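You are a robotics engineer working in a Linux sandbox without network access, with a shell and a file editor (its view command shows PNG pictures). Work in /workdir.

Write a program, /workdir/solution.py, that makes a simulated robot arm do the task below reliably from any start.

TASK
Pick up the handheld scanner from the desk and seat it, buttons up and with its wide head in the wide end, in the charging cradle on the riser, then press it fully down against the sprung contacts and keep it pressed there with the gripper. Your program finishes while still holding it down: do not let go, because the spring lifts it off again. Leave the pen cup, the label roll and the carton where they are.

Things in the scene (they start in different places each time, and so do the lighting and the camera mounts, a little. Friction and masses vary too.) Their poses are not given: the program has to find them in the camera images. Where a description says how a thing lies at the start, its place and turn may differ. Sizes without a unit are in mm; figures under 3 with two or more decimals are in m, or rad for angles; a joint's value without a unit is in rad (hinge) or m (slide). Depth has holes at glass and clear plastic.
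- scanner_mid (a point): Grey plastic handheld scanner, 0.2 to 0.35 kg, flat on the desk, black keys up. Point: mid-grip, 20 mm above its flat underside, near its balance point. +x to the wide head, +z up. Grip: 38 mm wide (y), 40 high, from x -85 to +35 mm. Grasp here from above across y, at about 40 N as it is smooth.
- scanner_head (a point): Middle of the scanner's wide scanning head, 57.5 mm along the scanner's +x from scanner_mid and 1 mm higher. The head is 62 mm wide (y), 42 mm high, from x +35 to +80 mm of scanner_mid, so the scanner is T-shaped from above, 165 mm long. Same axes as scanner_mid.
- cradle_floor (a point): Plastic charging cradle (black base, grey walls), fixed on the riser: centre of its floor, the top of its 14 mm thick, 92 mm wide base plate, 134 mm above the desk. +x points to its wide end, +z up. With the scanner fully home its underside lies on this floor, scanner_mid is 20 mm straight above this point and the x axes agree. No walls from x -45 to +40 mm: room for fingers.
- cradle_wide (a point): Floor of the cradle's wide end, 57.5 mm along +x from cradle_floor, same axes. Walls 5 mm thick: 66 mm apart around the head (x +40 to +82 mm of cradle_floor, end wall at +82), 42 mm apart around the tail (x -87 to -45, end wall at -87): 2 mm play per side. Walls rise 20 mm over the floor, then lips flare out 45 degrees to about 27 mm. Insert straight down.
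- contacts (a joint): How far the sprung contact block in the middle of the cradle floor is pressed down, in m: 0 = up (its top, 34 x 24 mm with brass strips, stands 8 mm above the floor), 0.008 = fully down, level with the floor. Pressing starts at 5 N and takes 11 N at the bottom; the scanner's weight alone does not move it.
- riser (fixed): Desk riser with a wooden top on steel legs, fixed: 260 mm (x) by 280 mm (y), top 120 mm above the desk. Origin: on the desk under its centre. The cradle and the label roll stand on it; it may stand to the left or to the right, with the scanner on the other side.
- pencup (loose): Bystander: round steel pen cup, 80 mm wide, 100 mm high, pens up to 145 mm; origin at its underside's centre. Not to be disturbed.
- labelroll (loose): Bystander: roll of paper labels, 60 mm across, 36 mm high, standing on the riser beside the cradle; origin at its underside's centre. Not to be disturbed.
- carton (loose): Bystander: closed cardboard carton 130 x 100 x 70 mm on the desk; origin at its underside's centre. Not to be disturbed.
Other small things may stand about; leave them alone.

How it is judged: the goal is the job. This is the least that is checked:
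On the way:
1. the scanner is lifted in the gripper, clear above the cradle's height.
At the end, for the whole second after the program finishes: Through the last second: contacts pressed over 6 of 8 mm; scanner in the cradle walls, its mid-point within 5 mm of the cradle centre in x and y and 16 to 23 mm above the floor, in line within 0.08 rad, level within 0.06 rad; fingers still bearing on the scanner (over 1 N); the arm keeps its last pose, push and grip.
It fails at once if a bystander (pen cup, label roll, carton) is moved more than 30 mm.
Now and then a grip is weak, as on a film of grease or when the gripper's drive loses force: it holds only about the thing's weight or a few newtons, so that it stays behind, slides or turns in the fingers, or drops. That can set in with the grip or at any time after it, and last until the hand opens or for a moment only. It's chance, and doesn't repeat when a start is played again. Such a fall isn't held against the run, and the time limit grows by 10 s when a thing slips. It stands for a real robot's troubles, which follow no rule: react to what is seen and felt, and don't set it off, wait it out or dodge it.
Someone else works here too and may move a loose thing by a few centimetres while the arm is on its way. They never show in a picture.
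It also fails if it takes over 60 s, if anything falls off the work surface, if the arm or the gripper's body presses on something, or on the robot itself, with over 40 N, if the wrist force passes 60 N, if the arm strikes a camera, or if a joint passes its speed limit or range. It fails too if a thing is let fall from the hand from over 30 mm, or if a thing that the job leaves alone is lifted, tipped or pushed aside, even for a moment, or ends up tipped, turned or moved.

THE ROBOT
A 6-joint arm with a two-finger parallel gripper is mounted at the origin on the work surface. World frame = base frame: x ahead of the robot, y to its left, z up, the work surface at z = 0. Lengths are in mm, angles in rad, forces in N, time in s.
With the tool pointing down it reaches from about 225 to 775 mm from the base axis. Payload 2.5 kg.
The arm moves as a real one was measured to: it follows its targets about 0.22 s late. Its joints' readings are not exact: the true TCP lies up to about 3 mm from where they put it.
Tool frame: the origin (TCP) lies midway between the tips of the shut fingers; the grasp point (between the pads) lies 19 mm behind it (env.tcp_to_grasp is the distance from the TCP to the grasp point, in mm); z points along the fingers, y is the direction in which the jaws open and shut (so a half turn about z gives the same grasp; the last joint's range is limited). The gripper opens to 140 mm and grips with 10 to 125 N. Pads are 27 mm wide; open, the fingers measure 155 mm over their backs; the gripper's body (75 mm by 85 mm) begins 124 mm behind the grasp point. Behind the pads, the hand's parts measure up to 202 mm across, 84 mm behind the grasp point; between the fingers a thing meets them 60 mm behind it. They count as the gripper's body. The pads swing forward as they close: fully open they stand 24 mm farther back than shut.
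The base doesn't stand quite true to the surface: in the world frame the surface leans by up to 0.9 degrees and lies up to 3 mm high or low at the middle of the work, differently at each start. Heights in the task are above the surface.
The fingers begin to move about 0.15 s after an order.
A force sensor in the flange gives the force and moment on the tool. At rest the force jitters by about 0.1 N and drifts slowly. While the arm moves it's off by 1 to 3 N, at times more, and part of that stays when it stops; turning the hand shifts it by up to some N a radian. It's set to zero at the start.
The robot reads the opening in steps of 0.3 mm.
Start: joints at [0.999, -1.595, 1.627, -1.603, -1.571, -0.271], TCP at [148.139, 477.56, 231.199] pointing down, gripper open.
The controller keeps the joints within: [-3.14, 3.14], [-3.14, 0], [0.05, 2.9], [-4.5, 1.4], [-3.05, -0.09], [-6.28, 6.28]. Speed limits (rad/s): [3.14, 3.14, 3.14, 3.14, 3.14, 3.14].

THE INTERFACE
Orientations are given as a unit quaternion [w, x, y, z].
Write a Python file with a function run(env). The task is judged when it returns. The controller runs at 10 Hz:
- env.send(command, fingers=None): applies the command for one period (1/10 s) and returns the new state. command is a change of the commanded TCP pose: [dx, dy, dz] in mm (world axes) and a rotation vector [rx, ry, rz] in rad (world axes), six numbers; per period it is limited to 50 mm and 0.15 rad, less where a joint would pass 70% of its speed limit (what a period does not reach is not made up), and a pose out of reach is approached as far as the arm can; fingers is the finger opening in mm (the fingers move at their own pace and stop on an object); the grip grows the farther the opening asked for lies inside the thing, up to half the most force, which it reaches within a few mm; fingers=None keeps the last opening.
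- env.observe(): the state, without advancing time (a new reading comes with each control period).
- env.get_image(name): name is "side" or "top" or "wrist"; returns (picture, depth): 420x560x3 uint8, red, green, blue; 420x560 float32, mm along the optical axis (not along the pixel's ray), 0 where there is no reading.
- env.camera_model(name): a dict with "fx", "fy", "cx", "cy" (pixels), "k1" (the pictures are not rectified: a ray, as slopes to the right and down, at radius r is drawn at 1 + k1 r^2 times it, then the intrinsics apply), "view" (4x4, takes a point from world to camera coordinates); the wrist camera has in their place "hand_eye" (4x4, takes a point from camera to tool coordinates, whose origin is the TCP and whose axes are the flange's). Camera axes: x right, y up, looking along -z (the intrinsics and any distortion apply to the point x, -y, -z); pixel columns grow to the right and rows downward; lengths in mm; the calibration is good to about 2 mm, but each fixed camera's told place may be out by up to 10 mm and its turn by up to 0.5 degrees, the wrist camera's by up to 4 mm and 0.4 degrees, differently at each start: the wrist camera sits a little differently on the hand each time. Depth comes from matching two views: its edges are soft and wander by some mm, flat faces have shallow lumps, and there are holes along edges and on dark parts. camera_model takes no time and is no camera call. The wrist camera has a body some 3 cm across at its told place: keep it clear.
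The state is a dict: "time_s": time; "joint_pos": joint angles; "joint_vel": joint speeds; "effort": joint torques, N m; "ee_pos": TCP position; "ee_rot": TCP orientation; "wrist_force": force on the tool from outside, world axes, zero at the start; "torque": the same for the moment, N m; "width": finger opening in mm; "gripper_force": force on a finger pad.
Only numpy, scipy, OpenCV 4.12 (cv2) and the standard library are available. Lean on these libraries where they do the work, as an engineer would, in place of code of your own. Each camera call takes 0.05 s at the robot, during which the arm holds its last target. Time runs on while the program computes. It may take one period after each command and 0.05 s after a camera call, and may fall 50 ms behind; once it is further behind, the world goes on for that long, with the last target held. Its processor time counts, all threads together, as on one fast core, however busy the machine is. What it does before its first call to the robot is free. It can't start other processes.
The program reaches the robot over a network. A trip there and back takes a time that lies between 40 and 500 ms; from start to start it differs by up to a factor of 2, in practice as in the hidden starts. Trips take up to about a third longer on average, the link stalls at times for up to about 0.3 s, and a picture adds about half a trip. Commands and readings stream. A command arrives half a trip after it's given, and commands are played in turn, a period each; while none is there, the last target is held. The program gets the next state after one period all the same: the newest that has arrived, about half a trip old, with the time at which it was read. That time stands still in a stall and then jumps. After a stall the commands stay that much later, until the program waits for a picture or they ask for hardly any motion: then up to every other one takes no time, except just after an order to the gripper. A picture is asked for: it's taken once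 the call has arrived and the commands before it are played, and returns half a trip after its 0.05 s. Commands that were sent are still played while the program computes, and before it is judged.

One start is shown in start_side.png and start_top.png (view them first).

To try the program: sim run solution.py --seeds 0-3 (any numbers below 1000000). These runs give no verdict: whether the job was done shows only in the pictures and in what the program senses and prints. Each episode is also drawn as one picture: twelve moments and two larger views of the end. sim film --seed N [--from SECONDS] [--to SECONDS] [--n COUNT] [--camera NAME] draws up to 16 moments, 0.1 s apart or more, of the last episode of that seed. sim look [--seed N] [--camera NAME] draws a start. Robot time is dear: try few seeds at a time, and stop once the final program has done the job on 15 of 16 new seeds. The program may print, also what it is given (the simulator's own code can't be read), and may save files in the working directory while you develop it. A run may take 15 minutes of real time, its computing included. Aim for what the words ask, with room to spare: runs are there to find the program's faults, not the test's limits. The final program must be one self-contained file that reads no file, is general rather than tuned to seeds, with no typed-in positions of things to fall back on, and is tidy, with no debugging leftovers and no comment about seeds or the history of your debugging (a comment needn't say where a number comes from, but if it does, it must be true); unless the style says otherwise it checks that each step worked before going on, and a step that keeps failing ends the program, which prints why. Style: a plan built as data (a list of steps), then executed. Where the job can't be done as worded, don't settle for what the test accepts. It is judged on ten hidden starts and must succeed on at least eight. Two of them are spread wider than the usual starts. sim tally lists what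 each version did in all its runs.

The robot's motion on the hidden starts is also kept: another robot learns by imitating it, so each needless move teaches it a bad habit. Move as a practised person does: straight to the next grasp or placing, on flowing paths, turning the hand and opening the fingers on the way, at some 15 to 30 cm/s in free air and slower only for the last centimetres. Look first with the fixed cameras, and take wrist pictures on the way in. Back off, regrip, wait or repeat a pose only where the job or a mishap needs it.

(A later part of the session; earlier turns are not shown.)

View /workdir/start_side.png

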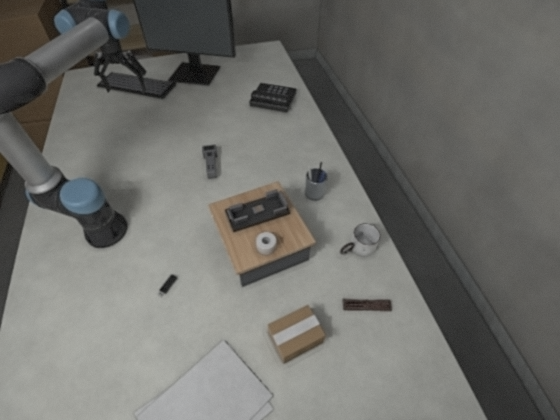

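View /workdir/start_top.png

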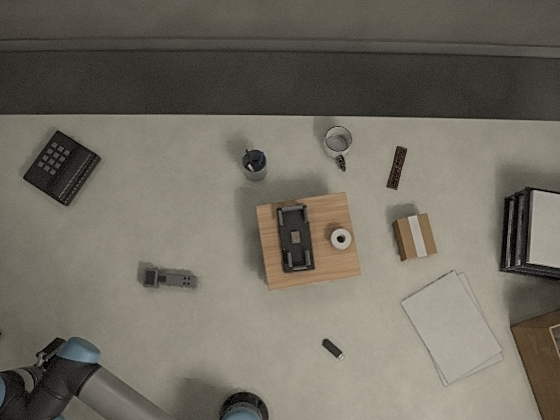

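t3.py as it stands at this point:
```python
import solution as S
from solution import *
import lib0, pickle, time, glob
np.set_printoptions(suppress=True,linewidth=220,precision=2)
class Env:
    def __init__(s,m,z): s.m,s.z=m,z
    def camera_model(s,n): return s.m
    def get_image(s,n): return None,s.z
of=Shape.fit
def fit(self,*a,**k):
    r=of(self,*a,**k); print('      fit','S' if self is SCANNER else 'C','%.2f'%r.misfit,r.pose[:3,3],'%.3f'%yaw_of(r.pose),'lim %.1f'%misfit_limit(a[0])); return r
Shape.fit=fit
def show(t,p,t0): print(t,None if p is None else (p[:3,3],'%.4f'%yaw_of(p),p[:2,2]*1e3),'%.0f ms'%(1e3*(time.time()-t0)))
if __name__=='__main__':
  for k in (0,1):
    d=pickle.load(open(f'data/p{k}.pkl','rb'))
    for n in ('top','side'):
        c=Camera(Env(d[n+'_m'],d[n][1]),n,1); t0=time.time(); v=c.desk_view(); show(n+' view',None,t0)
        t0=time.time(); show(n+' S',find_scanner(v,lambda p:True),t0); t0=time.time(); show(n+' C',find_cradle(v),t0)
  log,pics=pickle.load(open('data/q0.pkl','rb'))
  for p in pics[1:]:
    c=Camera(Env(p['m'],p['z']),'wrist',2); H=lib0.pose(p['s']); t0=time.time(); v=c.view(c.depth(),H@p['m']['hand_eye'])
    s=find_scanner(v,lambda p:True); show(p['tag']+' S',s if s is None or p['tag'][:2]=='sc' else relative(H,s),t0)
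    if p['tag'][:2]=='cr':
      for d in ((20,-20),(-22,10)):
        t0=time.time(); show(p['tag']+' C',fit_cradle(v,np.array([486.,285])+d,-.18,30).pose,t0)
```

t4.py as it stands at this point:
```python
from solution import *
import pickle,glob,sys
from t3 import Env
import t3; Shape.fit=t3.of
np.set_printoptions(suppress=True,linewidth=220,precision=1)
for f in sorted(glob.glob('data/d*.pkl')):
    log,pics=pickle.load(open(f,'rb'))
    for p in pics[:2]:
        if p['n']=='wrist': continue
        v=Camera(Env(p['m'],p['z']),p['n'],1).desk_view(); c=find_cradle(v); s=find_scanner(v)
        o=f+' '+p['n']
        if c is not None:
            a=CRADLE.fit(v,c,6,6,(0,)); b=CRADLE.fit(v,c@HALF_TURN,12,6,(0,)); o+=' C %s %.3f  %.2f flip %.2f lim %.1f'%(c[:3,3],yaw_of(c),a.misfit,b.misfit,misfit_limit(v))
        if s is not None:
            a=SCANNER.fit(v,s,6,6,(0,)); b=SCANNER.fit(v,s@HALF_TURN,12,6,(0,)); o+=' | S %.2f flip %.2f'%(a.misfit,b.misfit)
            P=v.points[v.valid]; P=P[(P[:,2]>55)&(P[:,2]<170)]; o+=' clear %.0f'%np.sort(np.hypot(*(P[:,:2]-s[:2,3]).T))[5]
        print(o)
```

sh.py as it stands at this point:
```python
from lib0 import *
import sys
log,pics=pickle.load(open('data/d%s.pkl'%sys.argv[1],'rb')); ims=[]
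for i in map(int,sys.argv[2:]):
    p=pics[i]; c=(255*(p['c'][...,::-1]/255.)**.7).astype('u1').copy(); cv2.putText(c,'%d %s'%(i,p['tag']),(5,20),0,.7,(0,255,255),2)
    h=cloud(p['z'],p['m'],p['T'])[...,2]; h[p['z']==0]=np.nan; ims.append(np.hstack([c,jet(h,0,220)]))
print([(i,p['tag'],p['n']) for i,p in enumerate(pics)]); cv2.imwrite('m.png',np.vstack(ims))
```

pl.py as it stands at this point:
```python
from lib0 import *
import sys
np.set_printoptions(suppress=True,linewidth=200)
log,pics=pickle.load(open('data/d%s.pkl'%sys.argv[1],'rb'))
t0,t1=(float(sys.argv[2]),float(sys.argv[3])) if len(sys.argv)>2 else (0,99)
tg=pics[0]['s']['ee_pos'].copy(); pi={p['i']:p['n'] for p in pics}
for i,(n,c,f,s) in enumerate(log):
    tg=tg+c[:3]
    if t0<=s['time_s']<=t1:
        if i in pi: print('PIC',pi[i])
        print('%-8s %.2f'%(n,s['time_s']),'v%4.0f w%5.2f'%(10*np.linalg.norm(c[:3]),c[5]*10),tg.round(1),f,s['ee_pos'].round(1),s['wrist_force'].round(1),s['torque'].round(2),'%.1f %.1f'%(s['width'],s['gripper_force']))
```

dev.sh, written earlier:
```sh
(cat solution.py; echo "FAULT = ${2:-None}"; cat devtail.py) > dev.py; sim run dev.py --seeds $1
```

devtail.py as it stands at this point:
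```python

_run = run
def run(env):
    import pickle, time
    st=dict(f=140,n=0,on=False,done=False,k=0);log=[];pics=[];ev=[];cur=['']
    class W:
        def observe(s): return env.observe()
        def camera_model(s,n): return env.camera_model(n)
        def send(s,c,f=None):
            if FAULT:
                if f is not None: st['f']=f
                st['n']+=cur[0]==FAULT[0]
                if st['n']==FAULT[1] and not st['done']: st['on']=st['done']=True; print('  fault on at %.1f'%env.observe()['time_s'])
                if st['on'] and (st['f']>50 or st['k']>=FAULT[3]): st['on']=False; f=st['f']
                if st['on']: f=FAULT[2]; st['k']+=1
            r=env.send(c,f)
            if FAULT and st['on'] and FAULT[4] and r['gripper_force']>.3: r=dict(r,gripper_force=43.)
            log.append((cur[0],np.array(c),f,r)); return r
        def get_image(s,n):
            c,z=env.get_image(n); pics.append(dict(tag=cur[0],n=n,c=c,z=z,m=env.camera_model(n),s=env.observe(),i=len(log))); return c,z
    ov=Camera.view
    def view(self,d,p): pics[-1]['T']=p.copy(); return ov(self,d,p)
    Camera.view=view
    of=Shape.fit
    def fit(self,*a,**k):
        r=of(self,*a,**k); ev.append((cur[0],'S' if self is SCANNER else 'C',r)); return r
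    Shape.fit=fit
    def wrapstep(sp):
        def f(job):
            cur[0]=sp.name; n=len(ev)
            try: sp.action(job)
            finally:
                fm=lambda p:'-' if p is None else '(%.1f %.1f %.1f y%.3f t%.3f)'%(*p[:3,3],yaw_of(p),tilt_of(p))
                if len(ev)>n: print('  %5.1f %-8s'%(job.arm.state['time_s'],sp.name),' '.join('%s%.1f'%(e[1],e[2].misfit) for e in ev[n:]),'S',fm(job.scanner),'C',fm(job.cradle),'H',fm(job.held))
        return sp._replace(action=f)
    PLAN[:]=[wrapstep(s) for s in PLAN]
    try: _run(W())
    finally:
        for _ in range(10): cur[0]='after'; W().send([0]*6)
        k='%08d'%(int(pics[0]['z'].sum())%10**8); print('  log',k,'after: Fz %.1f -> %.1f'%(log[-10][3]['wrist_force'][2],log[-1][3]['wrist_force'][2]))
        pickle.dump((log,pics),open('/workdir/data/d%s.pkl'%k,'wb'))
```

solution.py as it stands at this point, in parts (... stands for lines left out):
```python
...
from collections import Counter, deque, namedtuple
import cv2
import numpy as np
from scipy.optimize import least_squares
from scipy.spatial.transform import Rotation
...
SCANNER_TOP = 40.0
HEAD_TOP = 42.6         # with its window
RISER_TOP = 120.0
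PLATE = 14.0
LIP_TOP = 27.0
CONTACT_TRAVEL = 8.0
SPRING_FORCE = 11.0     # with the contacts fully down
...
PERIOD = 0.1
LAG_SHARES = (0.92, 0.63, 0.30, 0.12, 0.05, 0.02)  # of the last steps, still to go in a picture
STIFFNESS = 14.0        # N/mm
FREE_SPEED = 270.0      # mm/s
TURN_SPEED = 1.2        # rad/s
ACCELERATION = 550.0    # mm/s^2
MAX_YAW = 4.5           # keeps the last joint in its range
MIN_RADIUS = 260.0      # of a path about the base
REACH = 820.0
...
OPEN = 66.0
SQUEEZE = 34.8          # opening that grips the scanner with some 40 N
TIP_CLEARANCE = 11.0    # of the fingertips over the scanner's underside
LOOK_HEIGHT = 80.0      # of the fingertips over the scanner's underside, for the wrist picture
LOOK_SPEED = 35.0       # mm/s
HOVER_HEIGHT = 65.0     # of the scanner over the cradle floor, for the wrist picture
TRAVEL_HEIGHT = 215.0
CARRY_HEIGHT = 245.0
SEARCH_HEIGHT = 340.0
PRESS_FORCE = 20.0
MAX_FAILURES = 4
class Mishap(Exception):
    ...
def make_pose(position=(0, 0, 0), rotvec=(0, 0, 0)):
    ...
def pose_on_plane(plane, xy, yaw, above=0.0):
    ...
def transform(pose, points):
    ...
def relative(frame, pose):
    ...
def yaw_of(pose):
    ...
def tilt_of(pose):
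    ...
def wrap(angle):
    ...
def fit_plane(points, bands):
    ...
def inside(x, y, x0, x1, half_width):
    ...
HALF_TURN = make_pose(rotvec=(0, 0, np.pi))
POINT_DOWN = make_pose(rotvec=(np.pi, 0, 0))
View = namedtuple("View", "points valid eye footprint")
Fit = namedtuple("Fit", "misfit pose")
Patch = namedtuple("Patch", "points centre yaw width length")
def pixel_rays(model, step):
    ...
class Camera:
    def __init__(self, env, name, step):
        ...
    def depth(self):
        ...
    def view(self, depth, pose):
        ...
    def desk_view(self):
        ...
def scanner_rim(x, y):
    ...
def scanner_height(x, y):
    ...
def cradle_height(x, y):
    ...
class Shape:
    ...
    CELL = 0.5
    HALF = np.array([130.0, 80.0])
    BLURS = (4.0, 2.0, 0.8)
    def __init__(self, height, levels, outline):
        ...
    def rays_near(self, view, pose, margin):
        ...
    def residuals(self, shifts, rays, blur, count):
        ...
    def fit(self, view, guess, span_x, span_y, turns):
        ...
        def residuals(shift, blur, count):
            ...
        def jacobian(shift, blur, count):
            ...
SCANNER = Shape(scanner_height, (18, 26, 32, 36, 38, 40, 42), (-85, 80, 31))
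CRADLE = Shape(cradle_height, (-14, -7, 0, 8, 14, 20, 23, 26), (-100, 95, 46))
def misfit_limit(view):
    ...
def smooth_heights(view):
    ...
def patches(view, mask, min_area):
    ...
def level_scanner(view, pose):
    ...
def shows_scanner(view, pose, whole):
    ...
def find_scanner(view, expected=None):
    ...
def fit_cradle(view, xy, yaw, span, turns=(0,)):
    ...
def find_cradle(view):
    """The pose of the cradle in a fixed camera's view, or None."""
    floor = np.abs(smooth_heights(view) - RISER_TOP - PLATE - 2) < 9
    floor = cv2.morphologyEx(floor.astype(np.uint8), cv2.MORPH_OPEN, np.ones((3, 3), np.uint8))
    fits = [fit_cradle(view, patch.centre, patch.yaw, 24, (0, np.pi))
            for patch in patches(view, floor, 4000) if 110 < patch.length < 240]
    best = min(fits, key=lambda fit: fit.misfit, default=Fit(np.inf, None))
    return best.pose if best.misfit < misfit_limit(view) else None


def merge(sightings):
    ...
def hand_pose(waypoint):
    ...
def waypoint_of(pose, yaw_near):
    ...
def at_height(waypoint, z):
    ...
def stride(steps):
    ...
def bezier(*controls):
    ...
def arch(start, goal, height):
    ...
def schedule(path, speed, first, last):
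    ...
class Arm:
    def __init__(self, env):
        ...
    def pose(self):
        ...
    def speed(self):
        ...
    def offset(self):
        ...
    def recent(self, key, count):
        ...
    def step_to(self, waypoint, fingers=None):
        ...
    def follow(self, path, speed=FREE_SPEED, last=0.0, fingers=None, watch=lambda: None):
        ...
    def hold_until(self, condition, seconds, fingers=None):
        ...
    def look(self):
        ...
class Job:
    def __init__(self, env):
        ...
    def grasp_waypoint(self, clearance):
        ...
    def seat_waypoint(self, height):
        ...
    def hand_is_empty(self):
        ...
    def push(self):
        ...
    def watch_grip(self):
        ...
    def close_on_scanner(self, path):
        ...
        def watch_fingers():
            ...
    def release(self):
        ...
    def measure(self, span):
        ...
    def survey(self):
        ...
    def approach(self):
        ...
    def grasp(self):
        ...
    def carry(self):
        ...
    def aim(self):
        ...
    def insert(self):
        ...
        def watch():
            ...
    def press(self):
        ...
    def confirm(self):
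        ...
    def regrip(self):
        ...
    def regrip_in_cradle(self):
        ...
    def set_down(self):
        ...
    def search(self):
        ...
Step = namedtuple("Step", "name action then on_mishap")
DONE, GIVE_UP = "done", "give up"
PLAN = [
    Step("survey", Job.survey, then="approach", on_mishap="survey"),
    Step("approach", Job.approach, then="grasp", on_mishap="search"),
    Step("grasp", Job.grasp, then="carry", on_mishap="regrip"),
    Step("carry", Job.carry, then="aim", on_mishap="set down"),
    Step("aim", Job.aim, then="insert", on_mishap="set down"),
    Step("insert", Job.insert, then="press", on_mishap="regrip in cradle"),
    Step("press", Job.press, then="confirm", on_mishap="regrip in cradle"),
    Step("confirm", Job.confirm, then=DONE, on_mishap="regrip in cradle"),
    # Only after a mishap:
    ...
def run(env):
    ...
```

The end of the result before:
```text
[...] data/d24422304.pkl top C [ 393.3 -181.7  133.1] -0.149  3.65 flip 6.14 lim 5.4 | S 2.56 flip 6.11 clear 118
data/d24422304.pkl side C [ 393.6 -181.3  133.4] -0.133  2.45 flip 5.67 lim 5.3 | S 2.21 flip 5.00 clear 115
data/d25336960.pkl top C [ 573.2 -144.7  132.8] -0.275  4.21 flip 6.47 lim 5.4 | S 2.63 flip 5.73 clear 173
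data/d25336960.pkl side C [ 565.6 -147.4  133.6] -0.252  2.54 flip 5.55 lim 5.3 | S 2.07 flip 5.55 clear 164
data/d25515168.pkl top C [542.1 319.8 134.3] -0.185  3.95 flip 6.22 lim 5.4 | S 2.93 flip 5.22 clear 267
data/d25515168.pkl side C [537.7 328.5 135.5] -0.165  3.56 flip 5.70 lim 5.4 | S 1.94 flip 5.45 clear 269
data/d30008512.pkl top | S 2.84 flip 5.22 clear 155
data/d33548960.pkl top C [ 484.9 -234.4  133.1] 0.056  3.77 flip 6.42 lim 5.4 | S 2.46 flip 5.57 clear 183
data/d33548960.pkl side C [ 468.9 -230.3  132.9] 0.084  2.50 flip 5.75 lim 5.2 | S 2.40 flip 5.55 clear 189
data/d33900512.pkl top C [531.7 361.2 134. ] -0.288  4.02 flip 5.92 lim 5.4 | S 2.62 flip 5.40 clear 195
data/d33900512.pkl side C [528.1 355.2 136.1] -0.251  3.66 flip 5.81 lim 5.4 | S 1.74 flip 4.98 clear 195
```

```bash
cd /workdir; cat > t6.py <<'E'
from solution import *
import pickle,glob,sys
from t3 import Env
ims=[]
for k in ('14346944','23020224','23944768','30008512'):
    log,pics=pickle.load(open('data/d%s.pkl'%k,'rb')); p=pics[0]
    v=Camera(Env(p['m'],p['z']),p['n'],1).desk_view(); h=smooth_heights(v)
    floor = np.abs(h - RISER_TOP - PLATE - 2) < 9
    floor = cv2.morphologyEx(floor.astype(np.uint8), cv2.MORPH_OPEN, np.ones((3, 3), np.uint8))
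    print([(q.centre,q.yaw,q.width,q.length) for q in patches(v,floor,4000)]); find_cradle(v)
    im=p['c'][...,::-1].copy(); im[floor>0]=(0,0,255); ims.append(im)
cv2.imwrite('m.png',np.vstack([np.hstack(ims[:2]),np.hstack(ims[2:])]))
E
python3 t6.py
```

View /workdir/m.png

```text
[(array([442.99, 171.37]), np.float64(-2.8695517155353967), np.float64(101.7669261515194), np.float64(179.57970322737924))]
      fit C 6.27 [447.46 173.32 133.97] -2.916 lim 5.4
[(array([438.3 , 140.83]), np.float64(3.025275394101414), np.float64(99.16602765499312), np.float64(183.46479733864152))]
      fit C 6.01 [444.3  137.54 133.5 ] 3.029 lim 5.4
[(array([ 452.16, -262.35]), np.float64(2.7874738182897967), np.float64(95.11350899724002), np.float64(185.03350919633306))]
      fit C 6.66 [ 457.03 -261.67  133.13] 2.833 lim 5.4
[(array([561.98, 208.07]), np.float64(3.046330005672102), np.float64(102.05840848082497), np.float64(188.28931990162476))]
      fit C 6.42 [570.3  208.18 134.75] 2.997 lim 5.4
```

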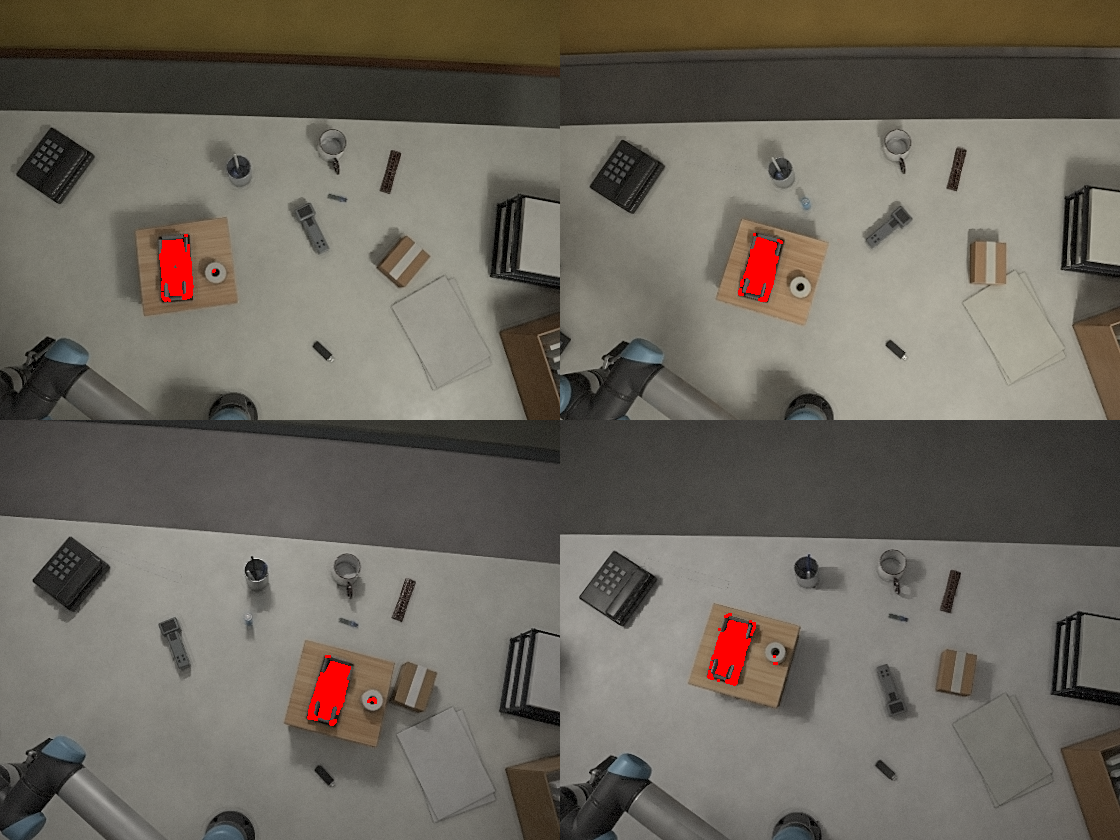

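```bash
cd /workdir; python3 - <<'E'
s=open('solution.py').read()
def rep(a,b):
    global s
    assert s.count(a)==1,a
    s=s.replace(a,b)
rep('''    fits = [fit_cradle(view, patch.centre, patch.yaw, 24, (0, np.pi))
            for patch in patches(view, floor, 4000) if 110 < patch.length < 240]''','''    fits = [fit_cradle(view, patch.centre, patch.yaw + end_for_end, 18, (-0.15, 0, 0.15))
            for patch in patches(view, floor, 4000) if 110 < patch.length < 240
            for end_for_end in (0, np.pi)]''')
open('solution.py','w').write(s)
s=open('devtail.py').read()
s=s.replace("cur[0]=sp.name; n=len(ev)","cur[0]=sp.name; n=len(ev)\n            if FAULT and len(FAULT)>5 and sp.name=='grasp' and not st['done']: job.scanner=job.scanner@make_pose((FAULT[5],0,0))")
open('devtail.py','w').write(s)
E
python3 t4.py | cut -c1-90;  bash dev.sh 6 "('carry',22,39.5,999,True)"; bash dev.sh 13 "('carry',3,38.1,999,True,-22)"
```

```text
data/d13808576.pkl top C [482.8 193.6 133. ] -0.151  3.80 flip 5.89 lim 5.4 | S 2.64 flip 
data/d13808576.pkl side C [495.1 206.6 134.7] -0.185  2.95 flip 5.07 lim 5.4 | S 2.00 flip
data/d14346944.pkl top C [451.  175.1 134. ] 0.115  3.75 flip 6.41 lim 5.4 | S 2.74 flip 5
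data/d14346944.pkl side C [448.1 169.8 134.2] 0.097  3.18 flip 5.60 lim 5.4 | S 2.29 flip 
data/d14376960.pkl top C [522.4 -89.2 133.3] 0.046  3.89 flip 6.65 lim 5.4 | S 2.58 flip 5
data/d14376960.pkl side C [527.6 -78.3 134.6] 0.034  2.63 flip 5.33 lim 5.3 | S 2.57 flip 
data/d20299680.pkl top C [ 394.7 -131.4  132.9] 0.217  3.92 flip 6.53 lim 5.4 | S 3.46 fli
data/d23020224.pkl top C [447.2 136.2 133.5] -0.235  3.73 flip 6.22 lim 5.4 | S 2.65 flip 
data/d23020224.pkl side C [462.  134.6 134.1] -0.235  2.63 flip 5.28 lim 5.4 | S 2.02 flip
data/d23944768.pkl top C [ 461.2 -265.1  133.1] -0.228  3.96 flip 6.69 lim 5.4 | S 2.87 fl
data/d23944768.pkl side C [ 456.4 -255.   133.4] -0.209  2.23 flip 5.80 lim 5.3 | S 2.27 f
data/d24422304.pkl top C [ 393.4 -181.7  133.1] -0.148  3.65 flip 6.16 lim 5.4 | S 2.56 fl
data/d24422304.pkl side C [ 393.5 -181.2  133.4] -0.132  2.45 flip 5.54 lim 5.3 | S 2.21 f
data/d25336960.pkl top C [ 573.2 -145.   132.8] -0.276  4.21 flip 6.50 lim 5.4 | S 2.63 fl
data/d25336960.pkl side C [ 565.6 -147.4  133.6] -0.252  2.54 flip 5.69 lim 5.3 | S 2.07 f
data/d25515168.pkl top C [542.3 320.1 134.3] -0.179  3.95 flip 6.22 lim 5.4 | S 2.93 flip 
data/d25515168.pkl side C [537.7 328.5 135.5] -0.165  3.55 flip 5.69 lim 5.4 | S 1.94 flip
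data/d30008512.pkl top C [573.8 207.3 134.8] -0.267  4.17 flip 6.44 lim 5.4 | S 2.84 flip 
data/d33548960.pkl top C [ 485.  -234.4  133.1] 0.056  3.77 flip 6.41 lim 5.4 | S 2.46 fli
data/d33548960.pkl side C [ 469.1 -230.1  132.9] 0.086  2.50 flip 5.69 lim 5.2 | S 2.40 fl
data/d33900512.pkl top C [531.8 361.1 134. ] -0.289  4.03 flip 5.87 lim 5.4 | S 2.62 flip 
data/d33900512.pkl side C [528.1 355.3 136.1] -0.251  3.66 flip 5.81 lim 5.4 | S 1.74 flip
seed 6: ran (19.57 s, 0.46 s of it while the program computed)
  peaks (forces smoothed over 0.04 s; joint_speed as a share of its limit): {'wrist_N': 19.35, 'joint_speed': 0.27}
  printed:
        0.0 survey   S2.8 S2.4 C6.0 C3.8 C5.4 C3.0 S (492.8 -211.0 -1.2 y0.185 t0.000) C (489.0 200.1 133.9 y-0.168 t0.000) H -
        4.8 approach S1.1 S (493.7 -212.4 6.0 y0.205 t0.011) C (489.0 200.1 133.9 y-0.168 t0.000) H -
      fault on at 8.4
    9.0 s, carry: the scanner slipped out of the fingers.
        9.6 search   S1.2 S2.8 S (472.3 115.2 147.6 y-0.326 t0.223) C (489.0 200.1 133.9 y-0.168 t0.000) H (0.0 0.0 11.0 y-0.000 t0.000)
       10.8 approach S1.1 S (471.2 117.1 147.7 y-0.340 t0.220) C (489.0 200.1 133.9 y-0.168 t0.000) H (0.0 0.0 11.0 y-0.000 t0.000)
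       13.6 aim      S1.4 C1.1 S (474.2 179.7 209.0 y-0.176 t0.018) C (489.1 197.7 142.0 y-0.164 t0.011) H (-0.2 1.3 11.9 y-0.001 t0.007)
    Seated, off by [0.9 1.  0.2] mm, 0.002 rad out of line, 0.001 rad out of level; holding it down with 20 N.
       17.1 confirm  S1.7 C1.6 S (489.7 197.9 141.3 y-0.167 t0.012) C (488.7 197.0 141.1 y-0.165 t0.012) H (0.0 1.2 11.9 y0.003 t0.004)
      log 13808576 after: Fz 18.9 -> 18.8
seed 6 drawn, picture: /workdir/pics/film_21_6.png
1 run
seed 13: ran (18.77 s, 0.39 s of it while the program computed)
  peaks (forces smoothed over 0.04 s; joint_speed as a share of its limit): {'wrist_N': 19.42, 'joint_speed': 0.42}; upsets: ['scanner was moved 32 mm at 3.1 s']
  printed:
        0.0 survey   S3.5 S2.3 S3.0 C6.6 C3.9 C5.3 C2.5 S (691.2 140.7 -0.0 y-2.713 t0.000) C (531.7 -81.8 133.7 y-0.219 t0.000) H -
        4.2 approach S1.4 S (673.0 110.2 1.8 y-2.713 t0.002) C (531.7 -81.8 133.7 y-0.219 t0.000) H -
      fault on at 5.9
    6.7 s, carry: the scanner slipped out of the fingers.
        7.4 search   S1.4 S (675.7 107.7 2.1 y-2.711 t0.003) C (531.7 -81.8 133.7 y-0.219 t0.000) H (0.0 0.0 11.0 y3.142 t0.000)
        8.5 approach S1.4 S (674.1 107.4 2.0 y-2.709 t0.004) C (531.7 -81.8 133.7 y-0.219 t0.000) H (0.0 0.0 11.0 y3.142 t0.000)
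       13.4 aim      S1.0 C1.1 S (546.7 -62.4 206.9 y-0.256 t0.004) C (530.5 -81.4 136.7 y-0.222 t0.011) H (-1.4 2.6 11.9 y3.139 t0.004)
    Seated, off by [-0.  -0.2  0.2] mm, 0.001 rad out of line, 0.001 rad out of level; holding it down with 20 N.
       16.3 confirm  S1.7 C1.2 S (530.2 -81.2 136.7 y-0.220 t0.013) C (530.2 -81.0 136.5 y-0.220 t0.012) H (-0.6 2.8 11.9 y3.137 t0.002)
      log 17016320 after: Fz 18.8 -> 18.6
seed 13 drawn, picture: /workdir/pics/film_22_13.png
1 run
```

```bash
cd /workdir; bash dev.sh 14 "('carry',6,37.75,999,True,-30)"
```

```text
seed 14: ran (27.05 s, 0.38 s of it while the program computed)
  peaks (forces smoothed over 0.04 s; joint_speed as a share of its limit): {'wrist_N': 18.11, 'joint_speed': 0.29}
  printed:
        0.0 survey   S3.1 S2.6 C6.0 C3.7 C5.4 C2.6 S (479.7 91.3 -0.6 y2.887 t0.000) C (463.9 -232.0 133.3 y0.259 t0.000) H -
        3.6 approach S1.4 S (485.5 92.1 -1.8 y2.870 t0.014) C (463.9 -232.0 133.3 y0.259 t0.000) H -
      fault on at 5.5
        8.5 aim      S1.0 S (514.4 84.1 -1.4 y2.870 t0.014) C (463.9 -232.0 133.3 y0.259 t0.000) H (0.0 0.0 11.0 y3.142 t0.000)
    8.5 s, aim: the scanner does not sit in the fingers.
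       15.8 search   S1.4 S (485.8 91.2 -1.7 y2.868 t0.013) C (463.9 -232.0 133.3 y0.259 t0.000) H (0.0 0.0 11.0 y3.142 t0.000)
       16.8 approach S1.4 S (486.4 91.3 -1.8 y2.869 t0.014) C (463.9 -232.0 133.3 y0.259 t0.000) H (0.0 0.0 11.0 y3.142 t0.000)
       21.8 aim      S0.8 C1.1 S (466.4 -208.3 207.2 y0.292 t0.002) C (467.6 -234.6 134.1 y0.250 t0.013) H (-1.3 1.2 11.8 y-3.139 t0.002)
    Seated, off by [ 0.2 -1.4  0.3] mm, 0.005 rad out of line, 0.003 rad out of level; holding it down with 19 N.
       24.6 confirm  S1.7 C1.3 S (467.8 -235.0 134.2 y0.254 t0.015) C (467.2 -233.7 133.9 y0.249 t0.014) H (-1.2 1.1 11.7 y3.140 t0.001)
      log 11122752 after: Fz 17.1 -> 17.2
seed 14 drawn, picture: /workdir/pics/film_23_14.png
1 run
```

```bash
cd /workdir; python3 sh.py 11122752 3; python3 pl.py 11122752 8 16 | awk 'NR%2==0'; sim film --seed 14 --from 5.5 --to 16 --n 12 --camera wrist
```

View /workdir/m.png

```text
[(0, 'survey', 'top'), (1, 'survey', 'side'), (2, 'approach', 'wrist'), (3, 'aim', 'wrist'), (4, 'search', 'wrist'), (5, 'approach', 'wrist'), (6, 'aim', 'wrist'), (7, 'confirm', 'wrist')]
carry    8.12 v  69 w-0.36 [ 467.1 -212.   218.7] 37.75 [ 470.9 -189.1  233.8] [ 0.8  0.8 -2.2] [-0.11  0.05  0.03] 38.0 43.0
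carry    8.31 v  41 w-0.03 [ 466.7 -214.3  209.2] 37.75 [ 468.4 -204.   225.5] [ 0.4  0.4 -1.6] [-0.09  0.05  0.01] 38.0 43.0
set down 8.63 v  25 w 0.21 [ 467.1 -211.8  209.2] 37.75 [ 466.8 -213.4  211.4] [ 0.1  0.6 -2.4] [-0.06  0.04  0.01] 38.0 43.0
set down 8.84 v  79 w 0.69 [ 469.2 -198.9  209.2] 37.75 [ 466.8 -212.8  209.4] [ 0.4  0.3 -1.8] [-0.11  0.05  0.02] 38.0 43.0
set down 9.03 v 132 w 1.14 [ 473.  -175.3  209.2] 37.75 [ 468.1 -205.5  209.1] [ 0.5  0.4 -2.5] [-0.11  0.05  0.01] 38.0 43.0
set down 9.24 v 137 w 1.19 [ 477.3 -148.2  209.2] 37.75 [ 471.3 -186.   209. ] [ 0.3  0.1 -2.5] [-0.09  0.04  0.01] 38.0 43.0
set down 9.42 v 137 w 1.19 [ 481.6 -121.1  209.2] 37.75 [ 474.9 -164.3  209.1] [ 0.1  0.4 -2.6] [-0.05  0.04  0.01] 38.0 43.0
set down 9.64 v 137 w 1.19 [485.9 -94.  209.2] 37.75 [ 479.7 -134.3  209. ] [ 0.4  0.5 -3. ] [-0.05  0.03  0.01] 38.0 43.0
set down 9.84 v 137 w 1.19 [490.2 -66.9 208.4] 37.75 [ 484.  -107.3  209.1] [ 0.9  0.4 -2.6] [-0.06  0.03  0.01] 38.0 43.0
set down 10.04 v 138 w 1.19 [494.5 -39.8 205.6] 37.75 [488.3 -80.2 208.6] [-0.1  0.2 -2.9] [-0.07  0.01  0.02] 38.0 43.0
set down 10.24 v 141 w 1.19 [498.8 -12.8 200.2] 37.75 [492.6 -53.2 206.6] [-0.5  0.7 -2.5] [-0.07  0.    0.01] 38.0 43.0
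set down 10.43 v 147 w 1.19 [503.2  14.3 190.9] 37.75 [496.8 -27.2 202.7] [ 0.6  0.1 -2.1] [-0.06  0.    0.01] 38.0 43.0
set down 10.64 v 164 w 1.19 [507.5  41.4 175.2] 37.75 [501.3   0.9 195. ] [-0.6  1.1 -1.7] [-0.06 -0.02  0.01] 38.0 43.0
set down 10.84 v 224 w 1.16 [511.7  68.3 145.1] 37.75 [505.7  28.  182.3] [ 0.4  1.5 -1.9] [-0.05 -0.02  0.01] 38.0 43.0
set down 11.04 v 164 w 0.36 [513.8  81.3 109.4] 37.75 [510.2  54.5 159.3] [ 0.3  1.2 -0.5] [ 0.02 -0.03  0.01] 38.0 43.0
set down 11.23 v  83 w 0.06 [514.2  83.8  89.6] 37.75 [513.   73.1 128.4] [-0.1  1.6 -2.9] [ 0.06 -0.04  0.01] 38.0 43.0
set down 11.40 v  42 w 0.00 [514.3  84.   79.6] 37.75 [513.9  80.4 105.9] [ 0.   1.1 -1.8] [ 0.02 -0.04  0.  ] 38.0 43.0
set down 11.62 v  50 w 0.00 [514.3  84.   69.6] 37.75 [514.1  83.5  87. ] [ 0.2  1.2 -2.3] [-0.02 -0.02  0.01] 38.0 43.0
set down 11.84 v  50 w 0.00 [514.3  84.   59.6] 37.75 [514.2  84.   75.2] [-0.1  0.8 -2.6] [-0.03 -0.03 -0.  ] 38.0 43.0
set down 12.04 v  45 w 0.00 [514.3  84.   50.1] 37.75 [514.2  84.   65.1] [-0.3  0.8 -2. ] [-0.03 -0.03 -0.  ] 38.0 43.0
set down 12.24 v  36 w 0.00 [514.3  84.   42.4] 37.75 [514.1  84.   55.3] [-0.3  1.6 -2.3] [-0.03 -0.03 -0.  ] 38.0 43.0
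set down 12.44 v  30 w 0.00 [514.3  84.   36.1] 37.75 [514.1  84.   46.7] [-0.1  0.8 -2. ] [-0.02 -0.03  0.01] 38.0 43.0
set down 12.63 v  24 w 0.00 [514.3  84.   31.1] 37.75 [514.1  84.1  39.9] [-0.3  0.7 -1.6] [-0.02 -0.03  0.  ] 38.0 43.0
set down 12.83 v  19 w 0.00 [514.3  84.   27. ] 37.75 [514.1  84.1  34.1] [-0.2  1.  -1.7] [-0.02 -0.03  0.02] 38.0 43.0
set down 13.04 v  16 w 0.00 [514.3  84.   23.7] 37.75 [514.1  84.   29.2] [-0.4  1.2 -2.3] [-0.02 -0.03  0.01] 38.0 43.0
set down 13.24 v  13 w 0.00 [514.3  84.   21. ] 37.75 [514.1  84.   25.5] [-0.3  1.4 -2.1] [-0.02 -0.03 -0.  ] 38.0 43.0
set down 13.43 v  12 w 0.00 [514.3  84.   18.6] 37.75 [514.1  84.   22.5] [-0.6  0.5 -2.1] [-0.03 -0.03 -0.  ] 38.0 43.0
set down 13.63 v  12 w 0.00 [514.3  84.   16.2] 37.75 [514.1  84.1  20. ] [-0.5  0.6 -1.6] [-0.02 -0.04  0.01] 38.0 43.0
set down 13.83 v  12 w 0.00 [514.3  84.   13.8] 37.75 [514.1  84.   17.5] [-0.2  0.7 -2.2] [-0.03 -0.03  0.01] 38.0 43.0
set down 14.04 v  12 w 0.00 [514.3  84.   11.4] 37.75 [514.1  84.1  15. ] [ 0.2  0.8 -2.2] [-0.03 -0.01  0.  ] 38.0 43.0
set down 14.24 v  12 w 0.00 [514.3  84.    9. ] 37.75 [514.1  84.1  12.6] [-0.2  1.4 -2.3] [-0.04 -0.03  0.01] 38.0 43.0
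set down 14.44 v   0 w 0.00 [514.3  84.    9. ] 66.0 [514.2  84.   10.3] [-1.1  1.1  6. ] [-0.05  0.44 -0.01] 38.0 6.5
set down 14.62 v   0 w 0.00 [514.3  84.    9. ] 66.0 [514.2  84.1   9.3] [-0.1  0.5 -0.2] [-0.02  0.03 -0.  ] 64.9 0.0
search   14.83 v  82 w 0.00 [514.3  84.   20. ] 66.0 [514.2  84.    9.1] [-0.1  0.7 -0.3] [-0.01  0.02  0.  ] 65.9 0.0
search   15.04 v 152 w 0.00 [514.3  84.   48.8] 66.0 [514.1  84.   14.1] [-0.4  0.3 -0.6] [-0.01  0.02  0.  ] 65.9 0.0
search   15.24 v  76 w 0.00 [514.3  84.   67.3] 66.0 [514.4  84.   33.7] [-0.3  1.3 -0.1] [-0.02  0.02 -0.  ] 65.9 0.0
search   15.43 v  38 w 0.00 [514.3  84.   76.5] 66.0 [514.6  84.   55.5] [-0.3  0.9  0.2] [-0.03  0.02  0.01] 65.9 0.0
search   15.64 v   0 w 0.00 [514.3  84.   78.6] 66.0 [514.4  84.   70.4] [-0.2  0.5 -0.5] [-0.01  0.02  0.01] 65.9 0.0
approach 15.93 v  20 w-0.00 [512.3  84.5  78.6] 66.0 [514.3  84.   77.7] [-0.8  1.2 -0.6] [-0.02  0.02  0.01] 65.9 0.0
picture: /workdir/pics/part_0_14.png
```

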